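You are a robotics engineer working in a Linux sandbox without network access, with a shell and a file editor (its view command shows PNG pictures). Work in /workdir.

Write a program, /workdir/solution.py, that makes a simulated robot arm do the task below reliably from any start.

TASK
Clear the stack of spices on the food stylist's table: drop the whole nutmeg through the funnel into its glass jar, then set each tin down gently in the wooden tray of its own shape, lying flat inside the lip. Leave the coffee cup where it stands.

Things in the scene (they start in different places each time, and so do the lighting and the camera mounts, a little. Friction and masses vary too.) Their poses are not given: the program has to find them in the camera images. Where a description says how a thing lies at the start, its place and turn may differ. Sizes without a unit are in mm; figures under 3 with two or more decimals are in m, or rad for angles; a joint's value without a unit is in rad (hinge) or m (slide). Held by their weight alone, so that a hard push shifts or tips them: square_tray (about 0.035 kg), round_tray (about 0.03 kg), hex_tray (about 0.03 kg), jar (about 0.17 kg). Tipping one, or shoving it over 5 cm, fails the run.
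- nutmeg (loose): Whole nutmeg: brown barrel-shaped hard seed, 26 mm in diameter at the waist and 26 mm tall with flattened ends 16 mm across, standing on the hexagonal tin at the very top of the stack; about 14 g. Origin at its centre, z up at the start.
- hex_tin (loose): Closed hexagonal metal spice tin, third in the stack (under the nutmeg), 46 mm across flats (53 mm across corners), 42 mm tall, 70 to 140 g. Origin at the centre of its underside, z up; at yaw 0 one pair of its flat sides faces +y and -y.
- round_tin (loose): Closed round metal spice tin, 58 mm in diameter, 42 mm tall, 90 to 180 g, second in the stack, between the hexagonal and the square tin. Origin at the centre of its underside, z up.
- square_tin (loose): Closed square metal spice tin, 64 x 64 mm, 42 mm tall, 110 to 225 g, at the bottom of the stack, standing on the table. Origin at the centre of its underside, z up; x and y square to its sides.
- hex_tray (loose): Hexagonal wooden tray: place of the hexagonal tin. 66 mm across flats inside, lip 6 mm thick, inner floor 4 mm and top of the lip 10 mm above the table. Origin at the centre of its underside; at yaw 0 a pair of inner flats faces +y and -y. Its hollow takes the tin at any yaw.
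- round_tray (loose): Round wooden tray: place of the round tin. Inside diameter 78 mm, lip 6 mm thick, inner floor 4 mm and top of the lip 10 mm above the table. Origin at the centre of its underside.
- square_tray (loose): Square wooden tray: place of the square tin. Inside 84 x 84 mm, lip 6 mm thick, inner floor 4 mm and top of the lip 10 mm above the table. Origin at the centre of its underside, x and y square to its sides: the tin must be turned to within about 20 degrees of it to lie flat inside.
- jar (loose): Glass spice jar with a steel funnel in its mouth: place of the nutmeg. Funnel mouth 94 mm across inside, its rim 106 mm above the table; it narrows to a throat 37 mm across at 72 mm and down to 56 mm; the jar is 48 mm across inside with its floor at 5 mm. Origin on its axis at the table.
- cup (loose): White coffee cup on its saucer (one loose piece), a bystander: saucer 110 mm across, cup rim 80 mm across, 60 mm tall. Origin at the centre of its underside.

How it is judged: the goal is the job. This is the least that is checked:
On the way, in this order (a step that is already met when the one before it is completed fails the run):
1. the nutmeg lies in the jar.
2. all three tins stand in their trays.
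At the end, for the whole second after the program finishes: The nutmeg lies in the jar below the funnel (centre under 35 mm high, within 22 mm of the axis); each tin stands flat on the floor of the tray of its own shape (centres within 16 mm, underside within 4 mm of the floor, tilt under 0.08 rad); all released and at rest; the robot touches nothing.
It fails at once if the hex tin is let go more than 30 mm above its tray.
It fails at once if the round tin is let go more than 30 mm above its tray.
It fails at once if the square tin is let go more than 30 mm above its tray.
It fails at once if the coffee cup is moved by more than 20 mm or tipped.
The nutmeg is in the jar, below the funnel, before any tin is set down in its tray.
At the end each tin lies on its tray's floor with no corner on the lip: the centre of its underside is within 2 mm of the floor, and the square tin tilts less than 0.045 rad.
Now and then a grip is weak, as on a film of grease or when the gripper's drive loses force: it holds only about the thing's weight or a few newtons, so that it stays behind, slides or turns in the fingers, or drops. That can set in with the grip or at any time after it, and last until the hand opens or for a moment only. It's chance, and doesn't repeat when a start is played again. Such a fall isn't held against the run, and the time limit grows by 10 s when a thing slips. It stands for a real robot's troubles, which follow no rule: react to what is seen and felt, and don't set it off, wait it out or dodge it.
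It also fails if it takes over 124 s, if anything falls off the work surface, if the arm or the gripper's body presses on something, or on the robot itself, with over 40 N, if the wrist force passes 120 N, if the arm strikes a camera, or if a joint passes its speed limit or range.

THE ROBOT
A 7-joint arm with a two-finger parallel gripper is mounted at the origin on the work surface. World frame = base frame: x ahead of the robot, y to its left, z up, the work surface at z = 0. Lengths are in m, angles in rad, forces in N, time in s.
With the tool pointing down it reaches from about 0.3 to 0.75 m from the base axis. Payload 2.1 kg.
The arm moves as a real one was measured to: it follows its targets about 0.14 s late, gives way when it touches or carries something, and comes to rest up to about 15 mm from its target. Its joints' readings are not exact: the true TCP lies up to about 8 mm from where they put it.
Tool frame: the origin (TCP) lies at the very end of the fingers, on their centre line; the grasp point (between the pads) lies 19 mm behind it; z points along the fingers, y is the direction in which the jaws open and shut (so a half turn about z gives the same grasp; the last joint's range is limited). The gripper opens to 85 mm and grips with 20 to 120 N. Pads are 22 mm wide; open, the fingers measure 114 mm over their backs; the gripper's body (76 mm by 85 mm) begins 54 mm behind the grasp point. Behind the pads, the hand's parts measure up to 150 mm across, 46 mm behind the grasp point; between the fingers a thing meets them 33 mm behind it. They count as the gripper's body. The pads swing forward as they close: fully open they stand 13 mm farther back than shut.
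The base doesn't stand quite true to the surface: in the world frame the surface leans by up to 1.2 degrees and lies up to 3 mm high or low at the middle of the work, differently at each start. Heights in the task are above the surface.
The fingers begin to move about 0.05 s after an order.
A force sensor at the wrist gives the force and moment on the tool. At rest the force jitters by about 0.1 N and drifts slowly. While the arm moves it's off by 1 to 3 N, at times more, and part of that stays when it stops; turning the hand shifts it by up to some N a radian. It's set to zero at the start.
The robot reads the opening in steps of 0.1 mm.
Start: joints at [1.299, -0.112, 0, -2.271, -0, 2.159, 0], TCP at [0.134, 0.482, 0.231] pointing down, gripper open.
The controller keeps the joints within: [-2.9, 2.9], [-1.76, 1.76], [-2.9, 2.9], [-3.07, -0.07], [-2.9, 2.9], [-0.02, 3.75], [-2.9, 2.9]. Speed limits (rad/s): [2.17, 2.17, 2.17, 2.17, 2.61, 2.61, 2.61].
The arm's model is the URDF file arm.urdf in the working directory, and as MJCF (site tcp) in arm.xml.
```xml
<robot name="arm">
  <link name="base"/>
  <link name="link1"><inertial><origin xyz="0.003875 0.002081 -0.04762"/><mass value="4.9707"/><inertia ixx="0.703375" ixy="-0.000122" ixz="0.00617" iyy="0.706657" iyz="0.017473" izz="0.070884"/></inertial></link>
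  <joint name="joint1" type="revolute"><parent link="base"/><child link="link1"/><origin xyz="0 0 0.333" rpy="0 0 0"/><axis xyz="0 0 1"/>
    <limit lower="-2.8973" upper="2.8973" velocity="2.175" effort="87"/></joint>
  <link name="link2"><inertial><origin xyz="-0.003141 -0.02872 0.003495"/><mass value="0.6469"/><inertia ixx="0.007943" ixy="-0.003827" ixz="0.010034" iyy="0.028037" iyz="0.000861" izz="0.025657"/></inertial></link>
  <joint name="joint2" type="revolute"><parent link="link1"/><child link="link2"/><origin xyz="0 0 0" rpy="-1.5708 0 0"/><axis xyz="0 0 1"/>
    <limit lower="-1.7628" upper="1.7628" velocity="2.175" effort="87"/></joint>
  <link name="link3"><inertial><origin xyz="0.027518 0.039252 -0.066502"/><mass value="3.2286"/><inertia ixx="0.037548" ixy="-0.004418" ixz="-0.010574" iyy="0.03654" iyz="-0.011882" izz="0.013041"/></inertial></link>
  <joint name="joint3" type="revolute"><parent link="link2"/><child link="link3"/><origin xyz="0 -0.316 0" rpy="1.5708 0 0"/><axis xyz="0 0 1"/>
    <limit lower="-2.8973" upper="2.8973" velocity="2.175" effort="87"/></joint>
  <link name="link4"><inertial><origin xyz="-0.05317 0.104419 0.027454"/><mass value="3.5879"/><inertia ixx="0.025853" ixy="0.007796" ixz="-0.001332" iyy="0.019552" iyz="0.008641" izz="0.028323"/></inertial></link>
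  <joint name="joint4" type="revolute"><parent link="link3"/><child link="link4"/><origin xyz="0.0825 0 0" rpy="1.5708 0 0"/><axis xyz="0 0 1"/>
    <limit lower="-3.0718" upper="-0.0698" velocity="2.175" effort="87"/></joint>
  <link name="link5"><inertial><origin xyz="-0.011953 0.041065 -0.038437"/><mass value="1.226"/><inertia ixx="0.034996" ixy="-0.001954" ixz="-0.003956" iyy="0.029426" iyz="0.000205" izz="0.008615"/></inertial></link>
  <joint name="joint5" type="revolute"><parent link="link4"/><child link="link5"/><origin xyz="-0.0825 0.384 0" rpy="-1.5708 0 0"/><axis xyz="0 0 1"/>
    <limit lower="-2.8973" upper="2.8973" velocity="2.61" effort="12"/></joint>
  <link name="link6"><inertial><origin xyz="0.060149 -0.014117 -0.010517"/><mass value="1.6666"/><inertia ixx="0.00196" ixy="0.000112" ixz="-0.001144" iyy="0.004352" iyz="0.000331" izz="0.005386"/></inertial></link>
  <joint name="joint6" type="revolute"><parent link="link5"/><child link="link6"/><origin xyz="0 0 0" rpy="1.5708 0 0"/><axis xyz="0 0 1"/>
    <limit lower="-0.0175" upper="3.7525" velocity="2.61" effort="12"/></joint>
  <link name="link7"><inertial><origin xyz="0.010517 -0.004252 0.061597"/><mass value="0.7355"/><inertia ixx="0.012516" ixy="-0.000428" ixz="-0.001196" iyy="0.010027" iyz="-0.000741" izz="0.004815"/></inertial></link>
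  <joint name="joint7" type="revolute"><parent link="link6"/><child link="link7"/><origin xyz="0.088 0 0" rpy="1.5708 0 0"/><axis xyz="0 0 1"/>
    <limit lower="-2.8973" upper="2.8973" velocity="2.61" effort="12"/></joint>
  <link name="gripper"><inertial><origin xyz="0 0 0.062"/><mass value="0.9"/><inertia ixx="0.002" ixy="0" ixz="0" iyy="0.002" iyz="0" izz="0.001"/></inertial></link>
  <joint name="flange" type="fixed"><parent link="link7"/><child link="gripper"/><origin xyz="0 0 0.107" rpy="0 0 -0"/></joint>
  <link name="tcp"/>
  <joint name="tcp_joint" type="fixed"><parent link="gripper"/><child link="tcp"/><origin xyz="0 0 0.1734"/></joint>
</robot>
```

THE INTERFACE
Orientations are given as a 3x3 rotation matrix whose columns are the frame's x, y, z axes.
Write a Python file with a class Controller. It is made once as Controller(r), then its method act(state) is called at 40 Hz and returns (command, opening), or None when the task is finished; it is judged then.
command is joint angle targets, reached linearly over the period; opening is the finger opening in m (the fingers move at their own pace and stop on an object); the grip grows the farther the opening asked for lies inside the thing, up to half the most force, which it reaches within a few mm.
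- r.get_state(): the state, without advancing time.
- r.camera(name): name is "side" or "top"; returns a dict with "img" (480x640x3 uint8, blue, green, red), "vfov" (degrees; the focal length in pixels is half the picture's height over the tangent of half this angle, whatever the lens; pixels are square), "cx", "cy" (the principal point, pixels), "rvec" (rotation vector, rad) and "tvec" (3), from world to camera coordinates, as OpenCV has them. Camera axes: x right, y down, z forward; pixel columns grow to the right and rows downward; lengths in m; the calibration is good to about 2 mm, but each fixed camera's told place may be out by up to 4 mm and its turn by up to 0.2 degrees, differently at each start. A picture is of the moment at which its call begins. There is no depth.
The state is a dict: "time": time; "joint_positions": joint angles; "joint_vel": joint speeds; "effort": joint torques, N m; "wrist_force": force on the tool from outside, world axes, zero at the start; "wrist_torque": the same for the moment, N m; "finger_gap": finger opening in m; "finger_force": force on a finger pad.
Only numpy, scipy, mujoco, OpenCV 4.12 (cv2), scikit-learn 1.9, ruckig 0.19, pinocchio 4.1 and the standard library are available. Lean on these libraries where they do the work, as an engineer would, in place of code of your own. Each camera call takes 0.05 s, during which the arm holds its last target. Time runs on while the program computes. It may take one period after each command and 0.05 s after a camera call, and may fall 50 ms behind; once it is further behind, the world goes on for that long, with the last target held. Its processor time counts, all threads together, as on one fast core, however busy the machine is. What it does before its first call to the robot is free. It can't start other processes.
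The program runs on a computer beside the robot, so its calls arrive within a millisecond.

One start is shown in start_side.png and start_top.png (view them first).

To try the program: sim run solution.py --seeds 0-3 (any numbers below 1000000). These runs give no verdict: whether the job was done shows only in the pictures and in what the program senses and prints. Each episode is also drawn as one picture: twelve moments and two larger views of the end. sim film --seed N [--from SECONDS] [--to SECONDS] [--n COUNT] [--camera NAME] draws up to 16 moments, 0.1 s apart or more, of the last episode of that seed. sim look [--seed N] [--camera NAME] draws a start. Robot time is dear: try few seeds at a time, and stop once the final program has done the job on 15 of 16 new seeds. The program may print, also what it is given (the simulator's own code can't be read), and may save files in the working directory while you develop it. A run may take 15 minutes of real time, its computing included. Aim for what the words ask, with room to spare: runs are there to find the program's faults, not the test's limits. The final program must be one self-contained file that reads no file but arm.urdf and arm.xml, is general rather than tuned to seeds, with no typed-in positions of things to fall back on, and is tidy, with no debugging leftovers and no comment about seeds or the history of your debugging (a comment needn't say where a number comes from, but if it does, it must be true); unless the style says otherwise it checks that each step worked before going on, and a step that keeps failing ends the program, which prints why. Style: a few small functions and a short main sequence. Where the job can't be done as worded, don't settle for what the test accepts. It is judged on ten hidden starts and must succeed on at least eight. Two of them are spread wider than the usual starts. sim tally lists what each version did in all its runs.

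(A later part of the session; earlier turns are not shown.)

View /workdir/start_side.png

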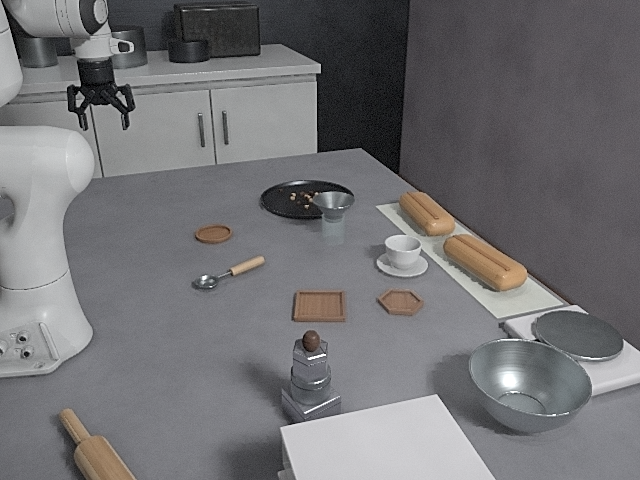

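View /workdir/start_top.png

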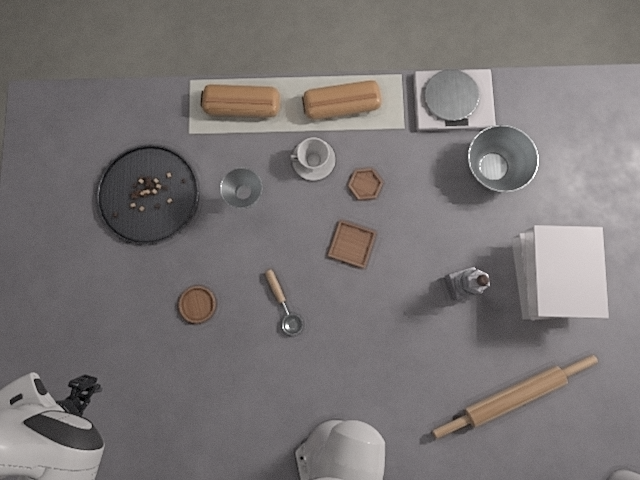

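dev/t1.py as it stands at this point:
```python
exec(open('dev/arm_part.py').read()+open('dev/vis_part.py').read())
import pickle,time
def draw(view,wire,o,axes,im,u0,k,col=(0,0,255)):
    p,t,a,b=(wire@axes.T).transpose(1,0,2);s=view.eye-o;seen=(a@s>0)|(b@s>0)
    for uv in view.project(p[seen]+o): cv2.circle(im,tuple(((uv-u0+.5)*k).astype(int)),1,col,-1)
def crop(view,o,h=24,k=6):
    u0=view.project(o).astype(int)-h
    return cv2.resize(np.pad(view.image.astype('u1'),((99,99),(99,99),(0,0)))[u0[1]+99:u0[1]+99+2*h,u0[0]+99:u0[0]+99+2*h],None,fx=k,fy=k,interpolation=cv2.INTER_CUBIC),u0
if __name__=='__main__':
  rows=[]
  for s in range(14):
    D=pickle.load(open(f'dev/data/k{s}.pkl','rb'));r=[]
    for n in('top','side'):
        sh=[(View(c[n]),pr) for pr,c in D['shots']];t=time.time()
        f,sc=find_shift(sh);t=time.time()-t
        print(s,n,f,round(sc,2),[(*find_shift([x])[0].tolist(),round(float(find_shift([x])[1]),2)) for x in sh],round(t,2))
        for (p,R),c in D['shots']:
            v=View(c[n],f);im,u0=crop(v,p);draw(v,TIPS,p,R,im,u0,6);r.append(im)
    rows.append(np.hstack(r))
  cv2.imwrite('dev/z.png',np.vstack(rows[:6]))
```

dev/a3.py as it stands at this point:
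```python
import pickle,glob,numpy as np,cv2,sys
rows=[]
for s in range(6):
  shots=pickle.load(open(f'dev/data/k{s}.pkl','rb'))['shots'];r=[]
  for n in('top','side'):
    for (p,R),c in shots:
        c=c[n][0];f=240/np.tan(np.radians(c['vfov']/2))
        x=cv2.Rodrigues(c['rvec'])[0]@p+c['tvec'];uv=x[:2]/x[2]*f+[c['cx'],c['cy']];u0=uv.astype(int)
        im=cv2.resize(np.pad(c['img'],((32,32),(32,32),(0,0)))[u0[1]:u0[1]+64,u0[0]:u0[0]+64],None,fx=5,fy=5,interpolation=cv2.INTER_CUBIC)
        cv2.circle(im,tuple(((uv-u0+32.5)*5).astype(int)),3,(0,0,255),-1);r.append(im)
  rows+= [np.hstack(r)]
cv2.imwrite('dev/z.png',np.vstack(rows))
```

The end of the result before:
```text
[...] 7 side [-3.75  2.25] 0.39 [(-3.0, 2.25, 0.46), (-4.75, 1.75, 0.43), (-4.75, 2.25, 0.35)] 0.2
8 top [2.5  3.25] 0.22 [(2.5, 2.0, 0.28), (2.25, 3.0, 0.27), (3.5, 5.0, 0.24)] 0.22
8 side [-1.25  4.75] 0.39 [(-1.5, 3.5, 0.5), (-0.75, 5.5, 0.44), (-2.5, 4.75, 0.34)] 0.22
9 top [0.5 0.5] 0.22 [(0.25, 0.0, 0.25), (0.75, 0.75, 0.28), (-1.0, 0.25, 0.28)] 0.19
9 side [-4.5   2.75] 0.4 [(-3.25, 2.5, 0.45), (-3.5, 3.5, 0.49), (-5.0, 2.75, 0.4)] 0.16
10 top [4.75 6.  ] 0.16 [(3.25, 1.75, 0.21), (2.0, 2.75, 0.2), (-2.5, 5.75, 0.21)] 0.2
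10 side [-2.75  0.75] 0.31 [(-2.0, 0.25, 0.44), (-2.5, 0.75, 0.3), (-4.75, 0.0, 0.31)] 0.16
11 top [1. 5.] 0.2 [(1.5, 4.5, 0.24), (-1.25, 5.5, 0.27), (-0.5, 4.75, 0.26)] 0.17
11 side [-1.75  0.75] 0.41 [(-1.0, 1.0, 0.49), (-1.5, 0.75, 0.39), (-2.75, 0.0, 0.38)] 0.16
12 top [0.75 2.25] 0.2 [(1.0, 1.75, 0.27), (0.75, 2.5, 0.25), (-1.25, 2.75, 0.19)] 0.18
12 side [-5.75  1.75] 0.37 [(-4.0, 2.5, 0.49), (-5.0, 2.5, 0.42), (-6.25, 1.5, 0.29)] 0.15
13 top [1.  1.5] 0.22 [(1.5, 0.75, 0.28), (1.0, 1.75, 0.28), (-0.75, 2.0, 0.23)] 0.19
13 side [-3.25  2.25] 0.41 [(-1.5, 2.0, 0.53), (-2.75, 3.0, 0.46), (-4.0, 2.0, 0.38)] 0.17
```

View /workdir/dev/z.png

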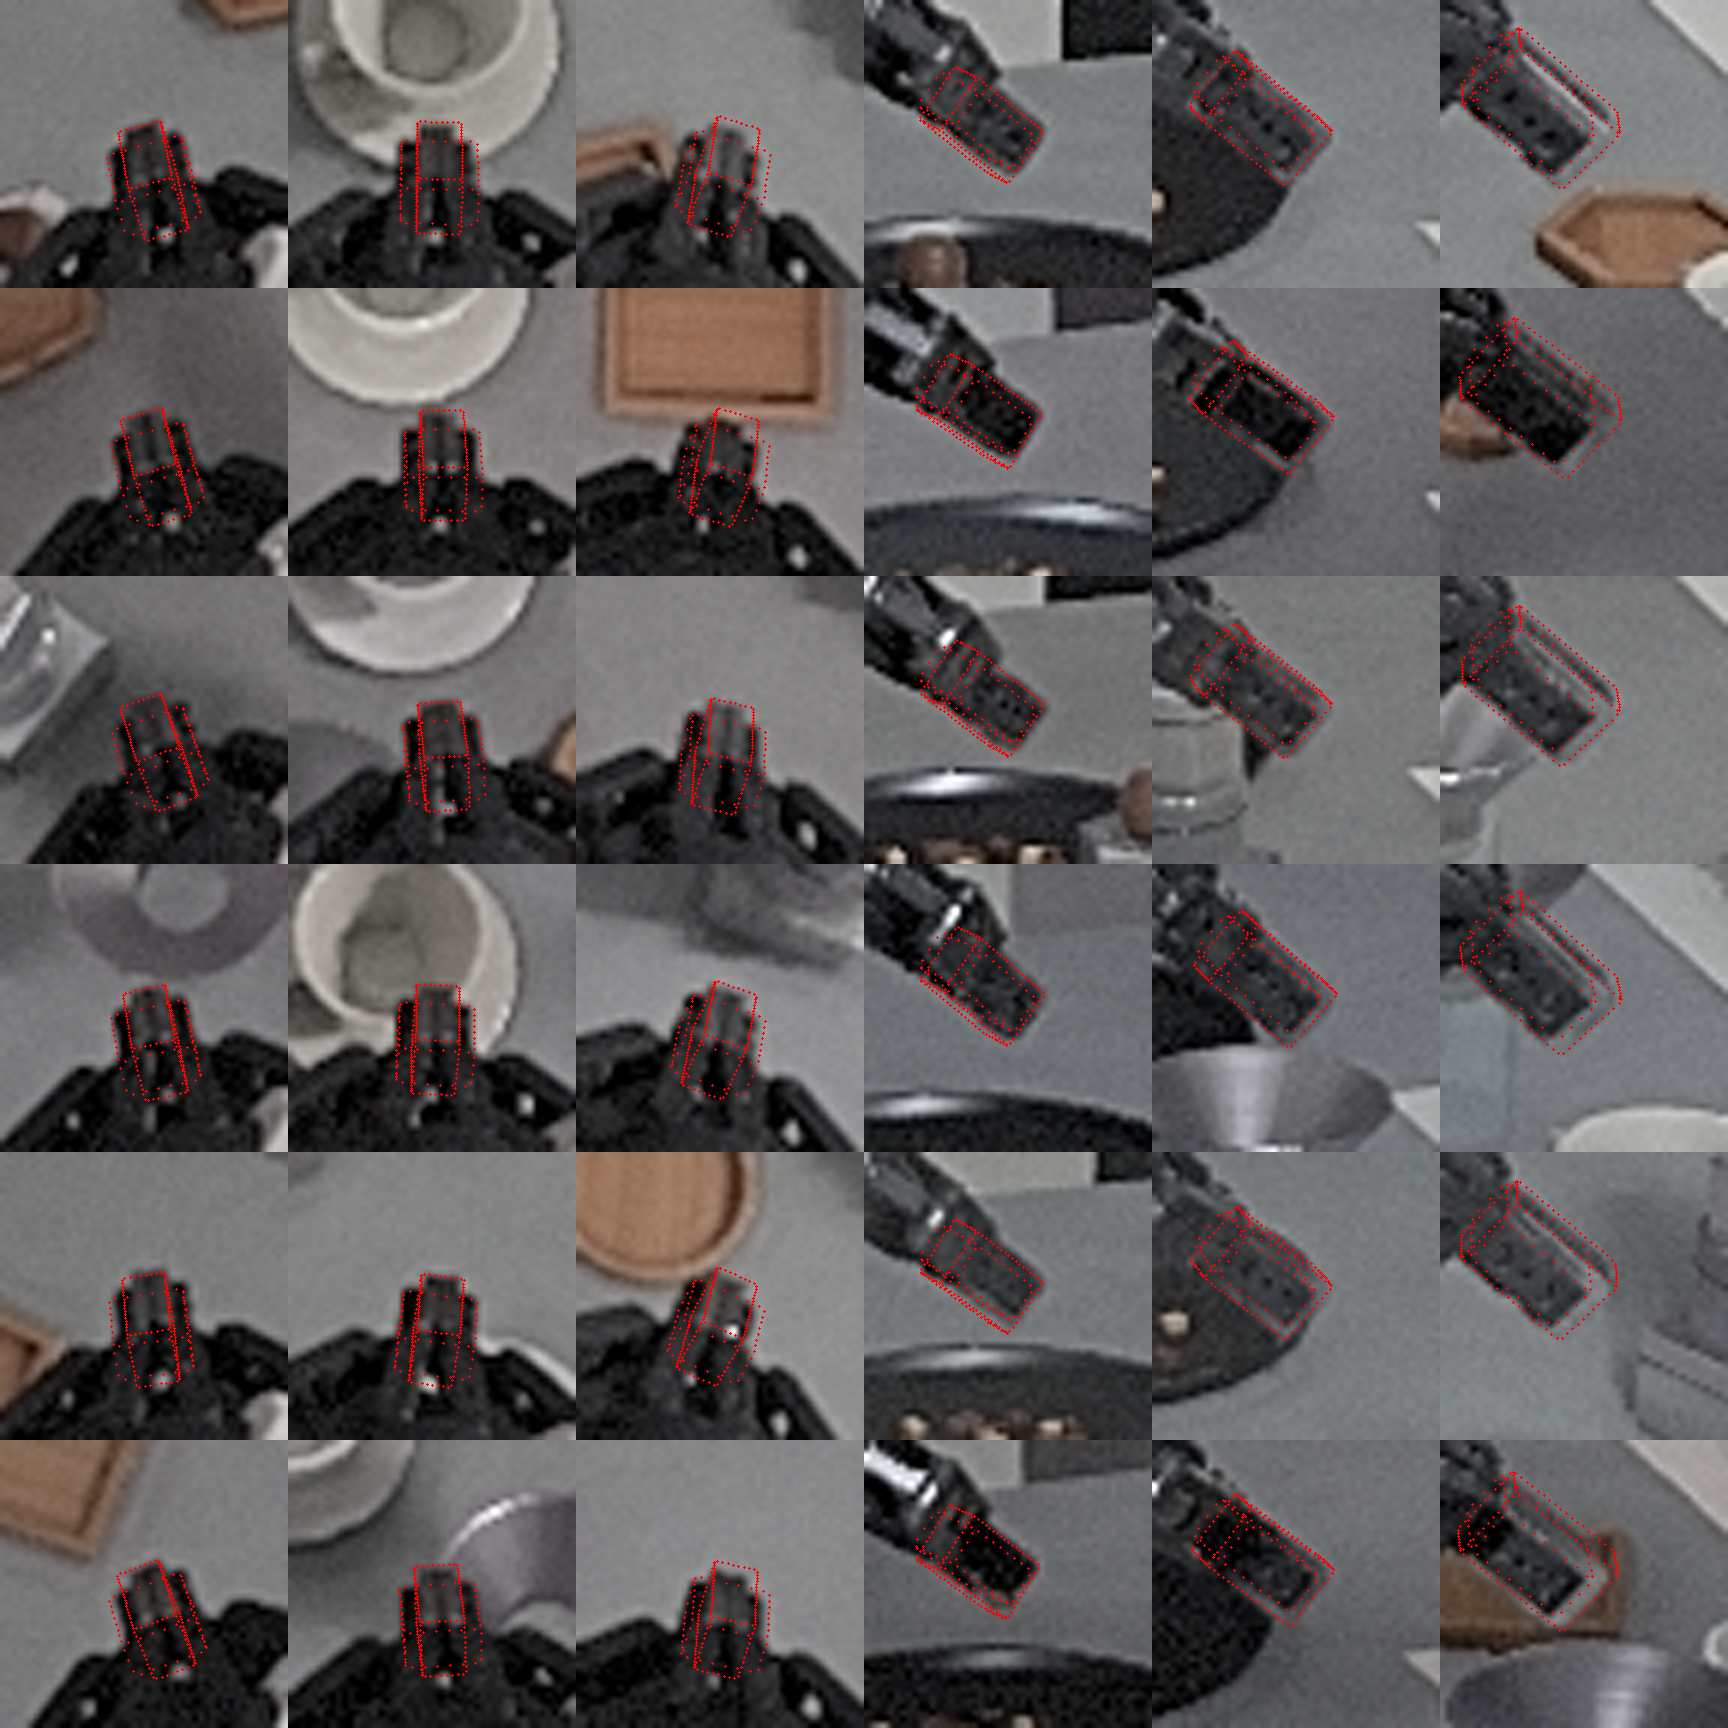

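```bash
cd /workdir; cat > dev/t2.py <<'E'
import sys;sys.path.insert(0,'dev')
from t1 import *
import glob
a=Arm();rows=[]
for f in sorted(glob.glob('dev/data/e*')):
    log,shots=pickle.load(open(f,'rb'));r=[]
    for st,c in shots:
        pr=a.fk(st['joint_positions']);v=View([c['side']]);sh,sc=find_shift([(v,pr)])
        print(pr[0].round(2),'tilt' if pr[1][2,2]>-.95 else 'vert',sh,round(sc,2))
        v=View([c['side']],sh);im,u0=crop(v,pr[0],32,6);draw(v,TIPS,*pr,im,u0,6);r.append(im)
    rows+=[np.hstack(r[:5]),np.hstack(r[5:])];print()
cv2.imwrite('dev/z.png',np.vstack(rows[:4]))
E
python dev/t2.py
```

View /workdir/dev/z.png

```text
[0.45 0.28 0.2 ] vert [0.25 1.25] 0.49
[0.46 0.28 0.19] tilt [0.25 2.5 ] 0.36
[0.62 0.15 0.2 ] tilt [-1.    3.75] 0.39
[0.43 0.   0.21] tilt [-1.5  2.5] 0.39
[ 0.42 -0.    0.2 ] vert [-2.25  0.25] 0.4
[ 0.62 -0.15  0.2 ] vert [-1.75  2.25] 0.49
[ 0.62 -0.15  0.2 ] tilt [-2.  4.] 0.39
[ 0.45 -0.25  0.2 ] tilt [-3.  3.] 0.36
[ 0.45 -0.25  0.2 ] tilt [-2.5  3. ] 0.36
[ 0.45 -0.25  0.2 ] vert [-2.5  2. ] 0.4

[0.45 0.28 0.2 ] vert [0.75 3.25] 0.4
[0.46 0.28 0.19] tilt [0.75 3.5 ] 0.42
[0.62 0.15 0.2 ] tilt [-0.25  4.75] 0.42
[0.43 0.   0.21] tilt [-0.75  3.75] 0.39
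[ 0.42 -0.    0.2 ] vert [-0.5   2.25] 0.38
[ 0.62 -0.15  0.2 ] vert [-0.25  3.75] 0.4
[ 0.62 -0.15  0.2 ] tilt [-0.25  4.75] 0.44
[ 0.45 -0.25  0.2 ] tilt [-1.75  4.  ] 0.37
[ 0.45 -0.25  0.2 ] tilt [-2.    3.75] 0.37
[ 0.45 -0.25  0.2 ] vert [-1.5  4. ] 0.33

[0.45 0.28 0.2 ] vert [-0.75  0.5 ] 0.45
[0.46 0.28 0.19] tilt [0.25 1.5 ] 0.33
[0.62 0.15 0.2 ] tilt [-1.25  2.  ] 0.37
[0.43 0.   0.21] tilt [-1.5  1.5] 0.47
[ 0.42 -0.    0.2 ] vert [-1.5  -0.25] 0.32
[ 0.62 -0.15  0.2 ] vert [-2.   0.5] 0.43
[ 0.62 -0.15  0.2 ] tilt [-0.75  0.5 ] 0.3
[ 0.45 -0.25  0.2 ] tilt [-2.75  1.5 ] 0.4
[ 0.45 -0.25  0.2 ] tilt [-2.5  1. ] 0.39
[ 0.45 -0.25  0.2 ] vert [-2.75  1.25] 0.33
```

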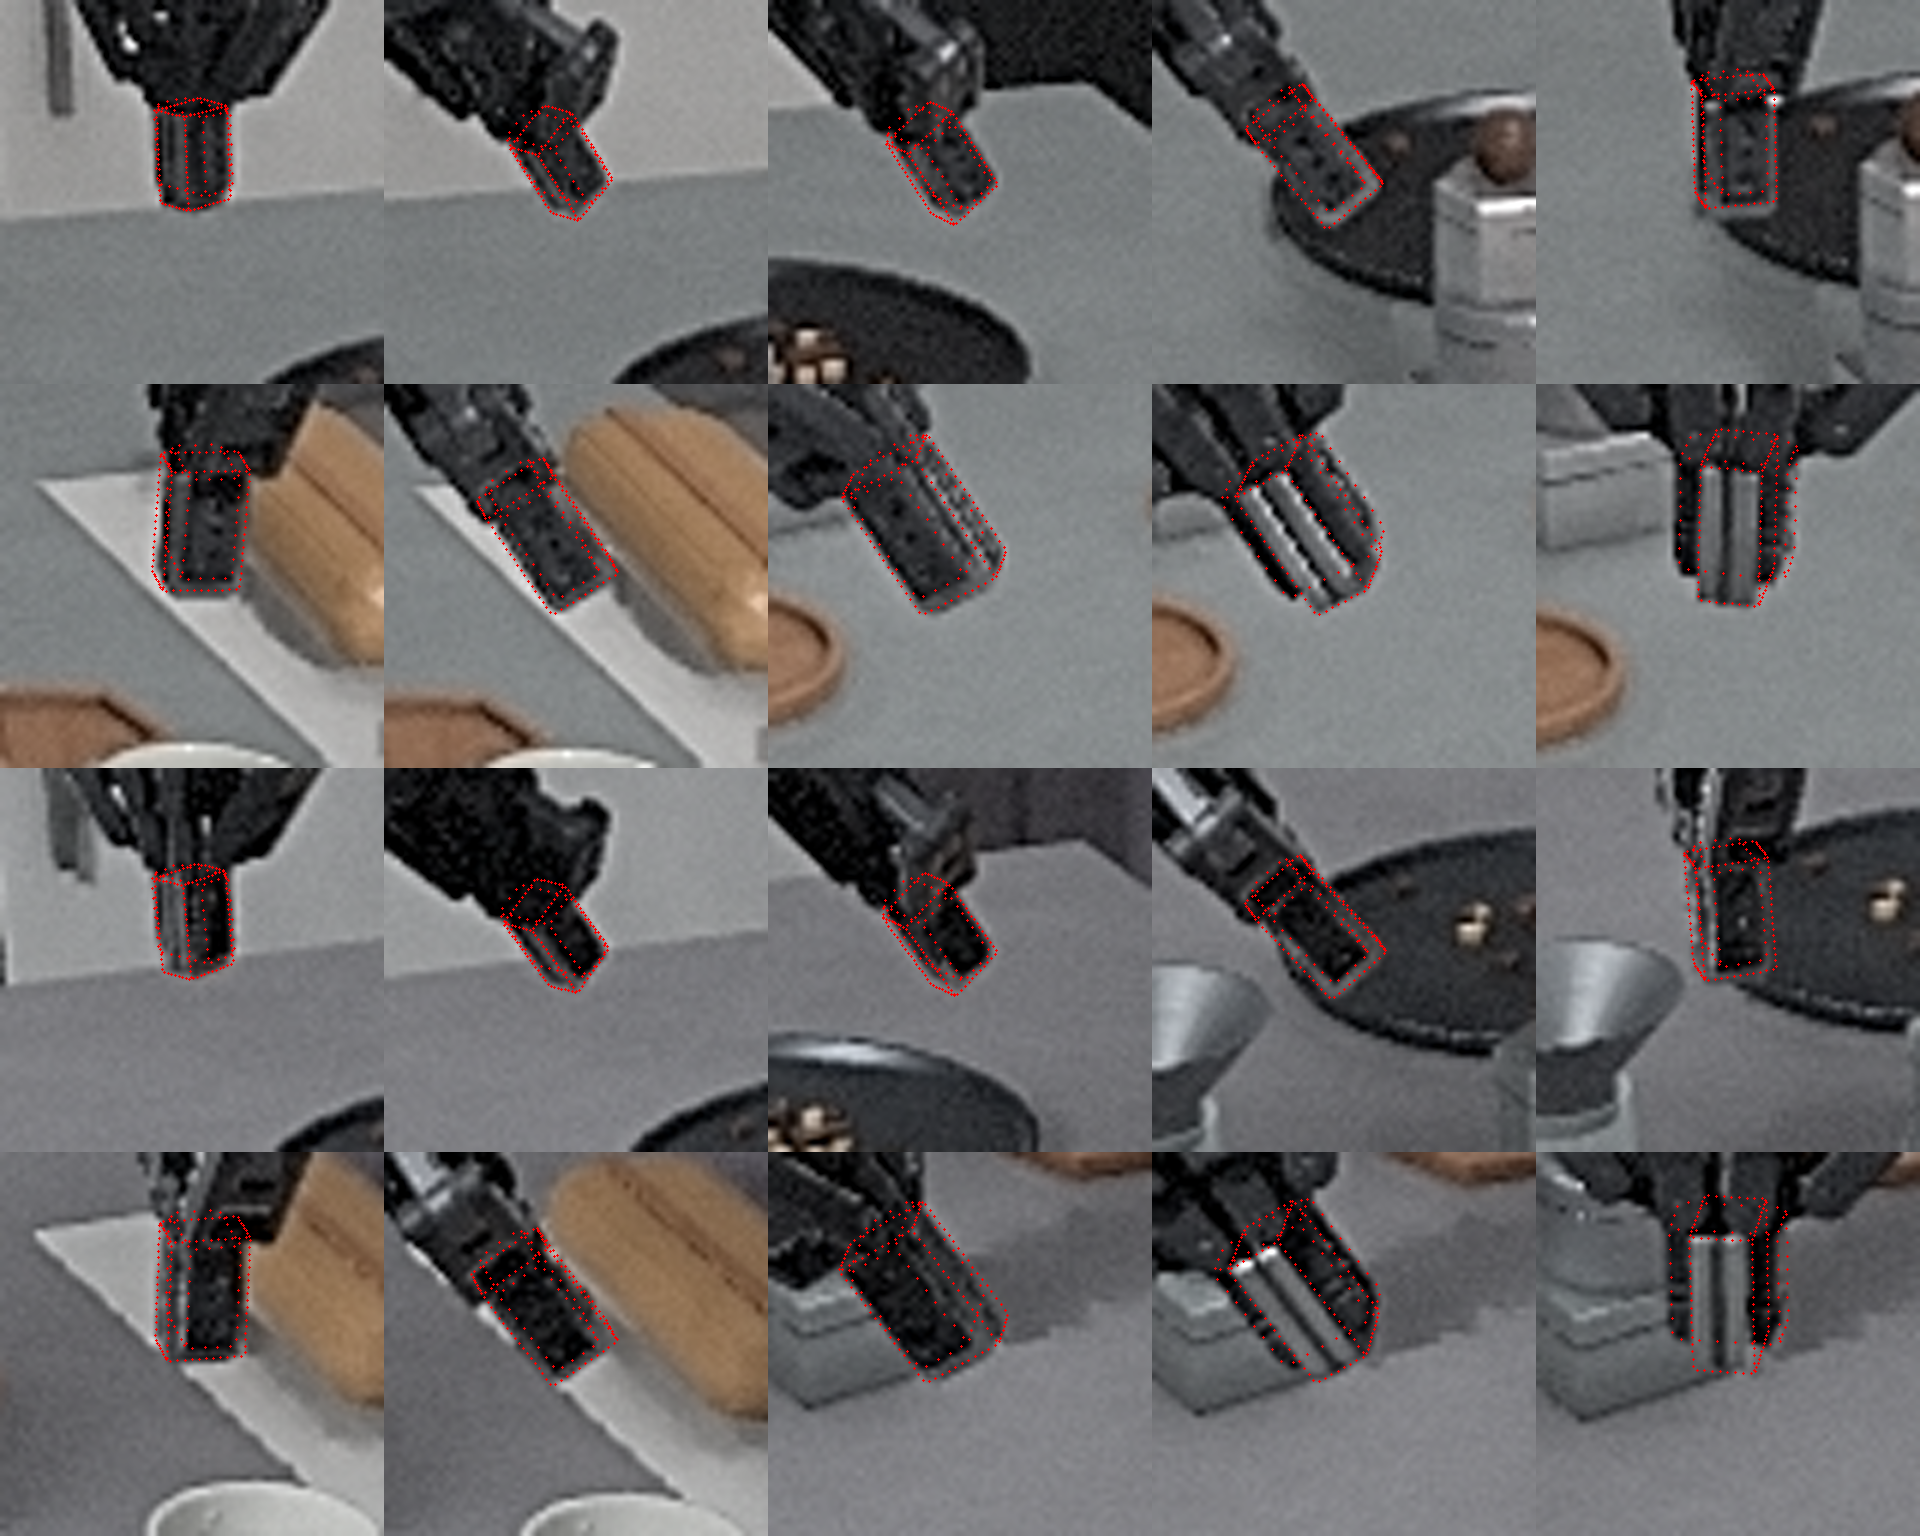

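```bash
cd /workdir; cat > dev/t3.py <<'E'
import sys;sys.path.insert(0,'dev')
from t1 import *
import t1
data=[]
for s in range(14):
    D=pickle.load(open(f'dev/data/k{s}.pkl','rb'))
    for n in('top','side'): data.append([(View(c[n]),pr) for pr,c in D['shots']])
def mk(x):
    w=np.vstack([prism(polygon(4,1)*[.022,x[0]],[-x[4],0],.002),prism(polygon(4,1)*[x[1],x[2]],[-x[4],-x[3]],.002)])
    return w[w[:,0,2]>-x[4]+1e-4]
def ev(x,sil,verb=False):
    W=mk(x);out=[];S=[]
    shifts=grid([0,2.5],[7,5],.5)
    for sh in data:
        T=[]
        for v,(p,R) in sh:
            w=W
            if sil:
                s=R.T@(v.eye-p);w=W[(W[:,2]@s>0)!=(W[:,3]@s>0)]
            mv=np.c_[shifts,0*shifts[:,0]]@np.linalg.inv(v.matrix).T*(v.matrix[2]@(p-v.eye))
            T.append(edge_score(v,w,p+mv,R))
        out.append(np.mean([t.max() for t in T]));S.append([shifts[t.argmax()] for t in T+[sum(T)]])
    S=np.array(S)
    if verb:
        for k in(0,1):
            d=S[k::2,:3]-S[k::2,3:];print('mean',S[k::2,3].mean(0).round(2),'sd',S[k::2,3].std(0).round(2),'pose dev',d.mean(0).round(1).tolist(),d.std(0).round(1).tolist(),np.mean(out[k::2]).round(3))
    return np.mean(out)
x=np.array([.015,.014,.026,.006,.028])
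ev(x,0,1);b=ev(x,1,1)
for it in range(2):
  for i in range(4):
    for d in(.001,-.001):
        while 1:
            y=x.copy();y[i]+=d;c=ev(y,1)
            if c<=b:break
            x,b=y,c
print(x);ev(x,1,1);ev(x,0,1)
E
time python dev/t3.py
```

```text
mean [1.04 2.89] sd [1.38 1.48] pose dev [[0.6, -0.6], [0.6, 0.1], [-0.3, 0.3]] [[0.6, 0.3], [0.8, 0.3], [1.6, 0.7]] 0.362
mean [-2.57  2.61] sd [1.32 1.18] pose dev [[0.5, -0.2], [0.1, 0.1], [-0.8, -0.1]] [[0.3, 0.3], [0.7, 0.6], [0.5, 0.5]] 0.593
mean [1.25 2.57] sd [0.96 1.35] pose dev [[0.5, -0.4], [0.4, 0.1], [-0.8, 0.2]] [[0.4, 0.3], [0.7, 0.3], [1.4, 0.5]] 0.35
mean [-2.46  2.68] sd [1.27 1.22] pose dev [[0.7, -0.3], [0.0, 0.2], [-0.7, 0.1]] [[0.2, 0.4], [0.5, 0.2], [0.4, 0.4]] 0.597
[0.009 0.019 0.025 0.005 0.028]
mean [0.86 3.5 ] sd [0.93 1.44] pose dev [[1.2, -0.4], [-0.3, 0.5], [-0.4, 0.3]] [[1.3, 0.7], [0.3, 0.4], [1.5, 1.2]] 0.384
mean [-1.75  3.07] sd [1.28 1.16] pose dev [[0.5, -0.4], [-0.3, 0.2], [-1.6, -0.4]] [[0.3, 0.3], [0.4, 0.5], [0.9, 1.0]] 0.644
mean [0.71 4.  ] sd [0.94 1.39] pose dev [[1.3, -0.5], [-0.2, 0.1], [-0.6, 0.5]] [[0.9, 0.4], [0.5, 0.3], [1.3, 0.4]] 0.405
mean [-1.96  2.89] sd [1.16 1.21] pose dev [[0.4, -0.2], [-0.2, 0.2], [-1.6, -0.5]] [[0.3, 0.4], [0.4, 0.5], [0.9, 0.7]] 0.631

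real	0m11.991s
user	0m11.954s
sys	0m0.834s
```

```bash
cd /workdir; cat > dev/t3.py <<'E'
import sys;sys.path.insert(0,'dev')
from t1 import *
from itertools import product
data=[]
for s in range(14):
    D=pickle.load(open(f'dev/data/k{s}.pkl','rb'))
    for n in('top','side'): data.append([(View(c[n]),pr,View(D[n])) for pr,c in D['shots']])
def tipmap(view,pr,bg,x,mode):
    point,axes=pr;Z=4
    c=view.project(point)
    mask=np.zeros((40*Z+1,)*2,'f4')
    for w,t,front in((.022,x[0],0),(x[1],x[2],x[3])):
        cs=np.array(list(product((-w/2,w/2),(-t/2,t/2),(-front,-.06))))
        cv2.fillConvexPoly(mask,cv2.convexHull(np.round((view.project(cs@axes.T+point)-c+20)*Z).astype('i4')),1)
    T=cv2.GaussianBlur(mask,(0,0),Z*.5)-cv2.GaussianBlur(mask,(0,0),Z*2)
    u,v=np.meshgrid(*[np.arange(-20*Z,20*Z+1)/Z]*2);back=view.project(point-.025*axes[:,2])-c
    T*=(u*back[0]+v*back[1]<back@back)
    T-=np.abs(T)*T.sum()/np.abs(T).sum()
    u,v=np.meshgrid(*[np.arange(-30*Z,30*Z+1)/Z]*2)
    g,b=view.image[...,1],bg.image[...,1]
    im={0:-np.minimum(g,110)/60,1:np.clip((b-g)/(b+1)/.4,0,1),2:np.clip(np.abs(view.image-bg.image).max(2)/25,0,1)}[mode]
    return cv2.matchTemplate(sample(im,u+c[0],v+c[1]),T,cv2.TM_CCORR)/np.abs(T).sum()
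def ev(x,mode,verb=False):
    out=[];S=[]
    for sh in data:
        T=[tipmap(*s,x,mode) for s in sh]
        out.append(np.mean([t.max() for t in T]));S.append([np.array(cv2.minMaxLoc(t)[3])/4-10 for t in T+[sum(T)]])
    S=np.array(S)
    if verb:
        for k in(0,1):
            d=S[k::2,:3]-S[k::2,3:];print(mode,'mean',S[k::2,3].mean(0).round(2),'sd',S[k::2,3].std(0).round(2),'pose dev',d.mean(0).round(1).tolist(),d.std(0).round(1).tolist(),np.mean(out[k::2]).round(3),np.min(out[k::2]).round(3))
    return np.mean(out)
x=np.array([.014,.015,.025,.005])
for m in range(3):ev(x,m,1)
b=ev(x,1)
for i in range(4):
    for d in(.001,-.001):
        while 1:
            y=x.copy();y[i]+=d;c=ev(y,1)
            if c<=b:break
            x,b=y,c
print(x)
for m in range(3):ev(x,m,1)
E
time python dev/t3.py
```

```text
0 mean [1.05 3.14] sd [0.97 1.33] pose dev [[0.8, -0.4], [-0.1, 0.2], [-1.1, 0.5]] [[0.1, 0.2], [0.2, 0.1], [0.3, 0.3]] 0.458 0.282
0 mean [-2.95  1.46] sd [1.53 1.27] pose dev [[0.9, 0.3], [-1.5, 2.0], [-1.7, -0.7]] [[0.5, 0.4], [2.1, 2.4], [0.5, 0.5]] 0.308 0.235
1 mean [1.04 2.95] sd [0.94 1.38] pose dev [[0.9, -0.4], [0.0, 0.2], [-1.0, 0.4]] [[0.1, 0.2], [0.2, 0.1], [0.2, 0.4]] 0.396 0.338
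1 mean [-2.5   1.96] sd [1.63 1.4 ] pose dev [[0.8, 0.1], [-1.5, -0.5], [-2.0, -0.9]] [[0.7, 0.8], [2.8, 3.0], [0.7, 0.5]] 0.292 0.22
2 mean [1.36 2.43] sd [0.89 1.4 ] pose dev [[0.5, -0.2], [-0.2, 0.2], [-1.1, 0.7]] [[0.2, 0.2], [0.2, 0.2], [0.4, 0.6]] 0.277 0.25
2 mean [-2.12  2.73] sd [1.13 1.26] pose dev [[0.7, -0.4], [-0.5, 0.0], [-2.1, -0.5]] [[0.6, 0.6], [1.5, 1.0], [1.9, 2.6]] 0.271 0.14
[0.011 0.017 0.026 0.005]
0 mean [1.12 3.3 ] sd [0.99 1.33] pose dev [[0.8, -0.4], [-0.1, 0.3], [-1.3, 0.6]] [[0.1, 0.1], [0.2, 0.2], [0.3, 0.3]] 0.464 0.296
0 mean [-2.73  1.79] sd [1.55 1.26] pose dev [[0.8, 0.2], [-1.4, 1.9], [-1.7, -0.7]] [[0.5, 0.5], [2.1, 2.5], [0.5, 0.5]] 0.316 0.238
1 mean [1.14 2.98] sd [0.91 1.35] pose dev [[0.8, -0.4], [-0.0, 0.2], [-1.2, 0.5]] [[0.1, 0.2], [0.2, 0.2], [0.3, 0.3]] 0.403 0.351
1 mean [-2.3   2.21] sd [1.66 1.37] pose dev [[0.8, -0.0], [-1.5, -0.5], [-1.9, -0.8]] [[0.7, 0.7], [3.0, 3.1], [0.7, 0.6]] 0.298 0.224
2 mean [1.41 2.41] sd [0.92 1.37] pose dev [[0.6, -0.1], [-0.2, 0.2], [-1.2, 0.8]] [[0.2, 0.2], [0.2, 0.3], [0.3, 0.6]] 0.282 0.258
2 mean [-1.88  2.96] sd [1.11 1.27] pose dev [[0.7, -0.6], [-0.4, 0.1], [-2.1, -0.5]] [[0.6, 0.6], [1.6, 1.0], [2.0, 2.6]] 0.272 0.142

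real	1m12.910s
user	1m6.944s
sys	0m6.487s
```

```bash
cd /workdir; cat > dev/t3.py <<'E'
import sys;sys.path.insert(0,'dev')
from t1 import *
from itertools import product
data=[]
for s in range(14):
    D=pickle.load(open(f'dev/data/k{s}.pkl','rb'))
    for n in('top','side'): data.append([(View(c[n]),pr) for pr,c in D['shots']])
shifts=grid(0,[9,9],.25)
def tipmap(view,pr,x,mode):
    point,axes=pr
    cs=np.vstack([list(product((-.011,.011),(-x[0],x[0]),(0,-.03))),list(product((-x[1],x[1]),(-x[2],x[2]),(-x[3],-.03)))])
    px=view.project(cs@axes.T+point);h=cv2.convexHull(px.astype('f4'),returnPoints=False)[:,0]
    P=[];N=[]
    for a,b in zip(h,np.roll(h,-1)):
        if max(cs[a,2],cs[b,2])<-.02:continue
        d=px[b]-px[a];L=np.linalg.norm(d);n=max(1,round(L*1.5))
        for k in range(n):P.append(px[a]+d*(k+.5)/n);N.append([d[1]/L,-d[0]/L])
    P=np.array(P)+shifts[:,None];N=np.array(N)
    s=lambda k:sample(view.image[...,1],*(P+k*N).transpose(2,0,1))
    c=s(mode[0])-s(-mode[0]);c=c/(abs(c)+mode[1])
    return np.maximum(c,-mode[2]*c).mean(1)
def ev(x,mode):
    out=[];S=[]
    for sh in data:
        T=[tipmap(*s,x,mode) for s in sh]
        out.append(np.mean([t.max() for t in T]));S.append([shifts[t.argmax()] for t in T+[sum(T)]])
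    S=np.array(S)
    for k in(0,1):
            d=S[k::2,:3]-S[k::2,3:];print(mode,'mean',S[k::2,3].mean(0).round(2),'sd',S[k::2,3].std(0).round(2),'pose dev',d.mean(0).round(1).tolist(),d.std(0).round(1).tolist(),np.mean(out[k::2]).round(3),np.min(out[k::2]).round(3))
x=np.array([.0065,.008,.0125,.004])
for m in[(.7,10,0),(.7,10,1),(.7,5,.5),(1,10,.7),(.7,20,1),(.5,3,.5)]:ev(x,m)
E
time python dev/t3.py
```

```text
(0.7, 10, 0) mean [1.02 3.38] sd [0.92 1.36] pose dev [[0.9, -0.3], [-0.1, 0.2], [-1.0, 0.2]] [[0.3, 0.2], [0.3, 0.3], [0.8, 0.4]] 0.73 0.658
(0.7, 10, 0) mean [-2.89  2.02] sd [1.77 1.24] pose dev [[1.2, -0.0], [0.1, 1.2], [-1.6, -0.9]] [[0.8, 0.6], [0.6, 1.5], [0.8, 0.7]] 0.705 0.631
(0.7, 10, 1) mean [0.96 3.48] sd [0.9  1.34] pose dev [[1.3, -0.4], [-0.2, 0.2], [-0.8, 0.4]] [[0.2, 0.3], [0.2, 0.2], [1.1, 0.5]] 0.784 0.706
(0.7, 10, 1) mean [-2.95  2.07] sd [1.47 1.01] pose dev [[1.2, -0.1], [0.1, 0.6], [-1.7, -0.9]] [[0.8, 0.5], [1.1, 1.0], [0.7, 0.7]] 0.763 0.712
(0.7, 5, 0.5) mean [0.96 3.46] sd [0.87 1.35] pose dev [[1.1, -0.5], [-0.2, 0.1], [-0.9, 0.1]] [[0.2, 0.3], [0.2, 0.3], [0.9, 0.5]] 0.834 0.78
(0.7, 5, 0.5) mean [-2.89  2.07] sd [1.77 1.19] pose dev [[1.2, -0.1], [0.3, 1.1], [-1.6, -0.9]] [[0.7, 0.6], [0.8, 1.3], [0.8, 0.7]] 0.82 0.759
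(1, 10, 0.7) mean [0.91 3.48] sd [0.92 1.39] pose dev [[1.3, -0.5], [-0.2, 0.1], [-0.8, 0.2]] [[0.2, 0.3], [0.2, 0.3], [1.1, 0.3]] 0.801 0.732
(1, 10, 0.7) mean [-2.71  2.27] sd [1.38 1.08] pose dev [[0.9, -0.2], [-0.1, 0.6], [-1.9, -1.1]] [[0.6, 0.3], [0.6, 0.8], [0.6, 0.6]] 0.776 0.71
(0.7, 20, 1) mean [0.98 3.45] sd [0.95 1.38] pose dev [[1.1, -0.3], [-0.2, 0.2], [-0.8, 0.4]] [[0.3, 0.2], [0.3, 0.2], [1.1, 0.4]] 0.665 0.568
(0.7, 20, 1) mean [-3.05  2.  ] sd [1.47 0.91] pose dev [[1.3, 0.0], [0.2, 0.8], [-1.6, -0.9]] [[0.9, 0.6], [1.0, 0.9], [0.9, 0.9]] 0.634 0.577
(0.5, 3, 0.5) mean [0.96 3.52] sd [0.95 1.44] pose dev [[1.1, -0.5], [-0.1, 0.0], [-0.9, 0.1]] [[0.3, 0.2], [0.3, 0.3], [0.8, 0.5]] 0.853 0.803
(0.5, 3, 0.5) mean [-3.07  1.95] sd [1.9  1.31] pose dev [[1.3, 0.0], [0.4, 1.2], [-1.4, -0.8]] [[1.0, 0.7], [1.0, 1.4], [1.2, 0.9]] 0.843 0.785

real	0m9.717s
user	0m10.970s
sys	0m2.291s
```

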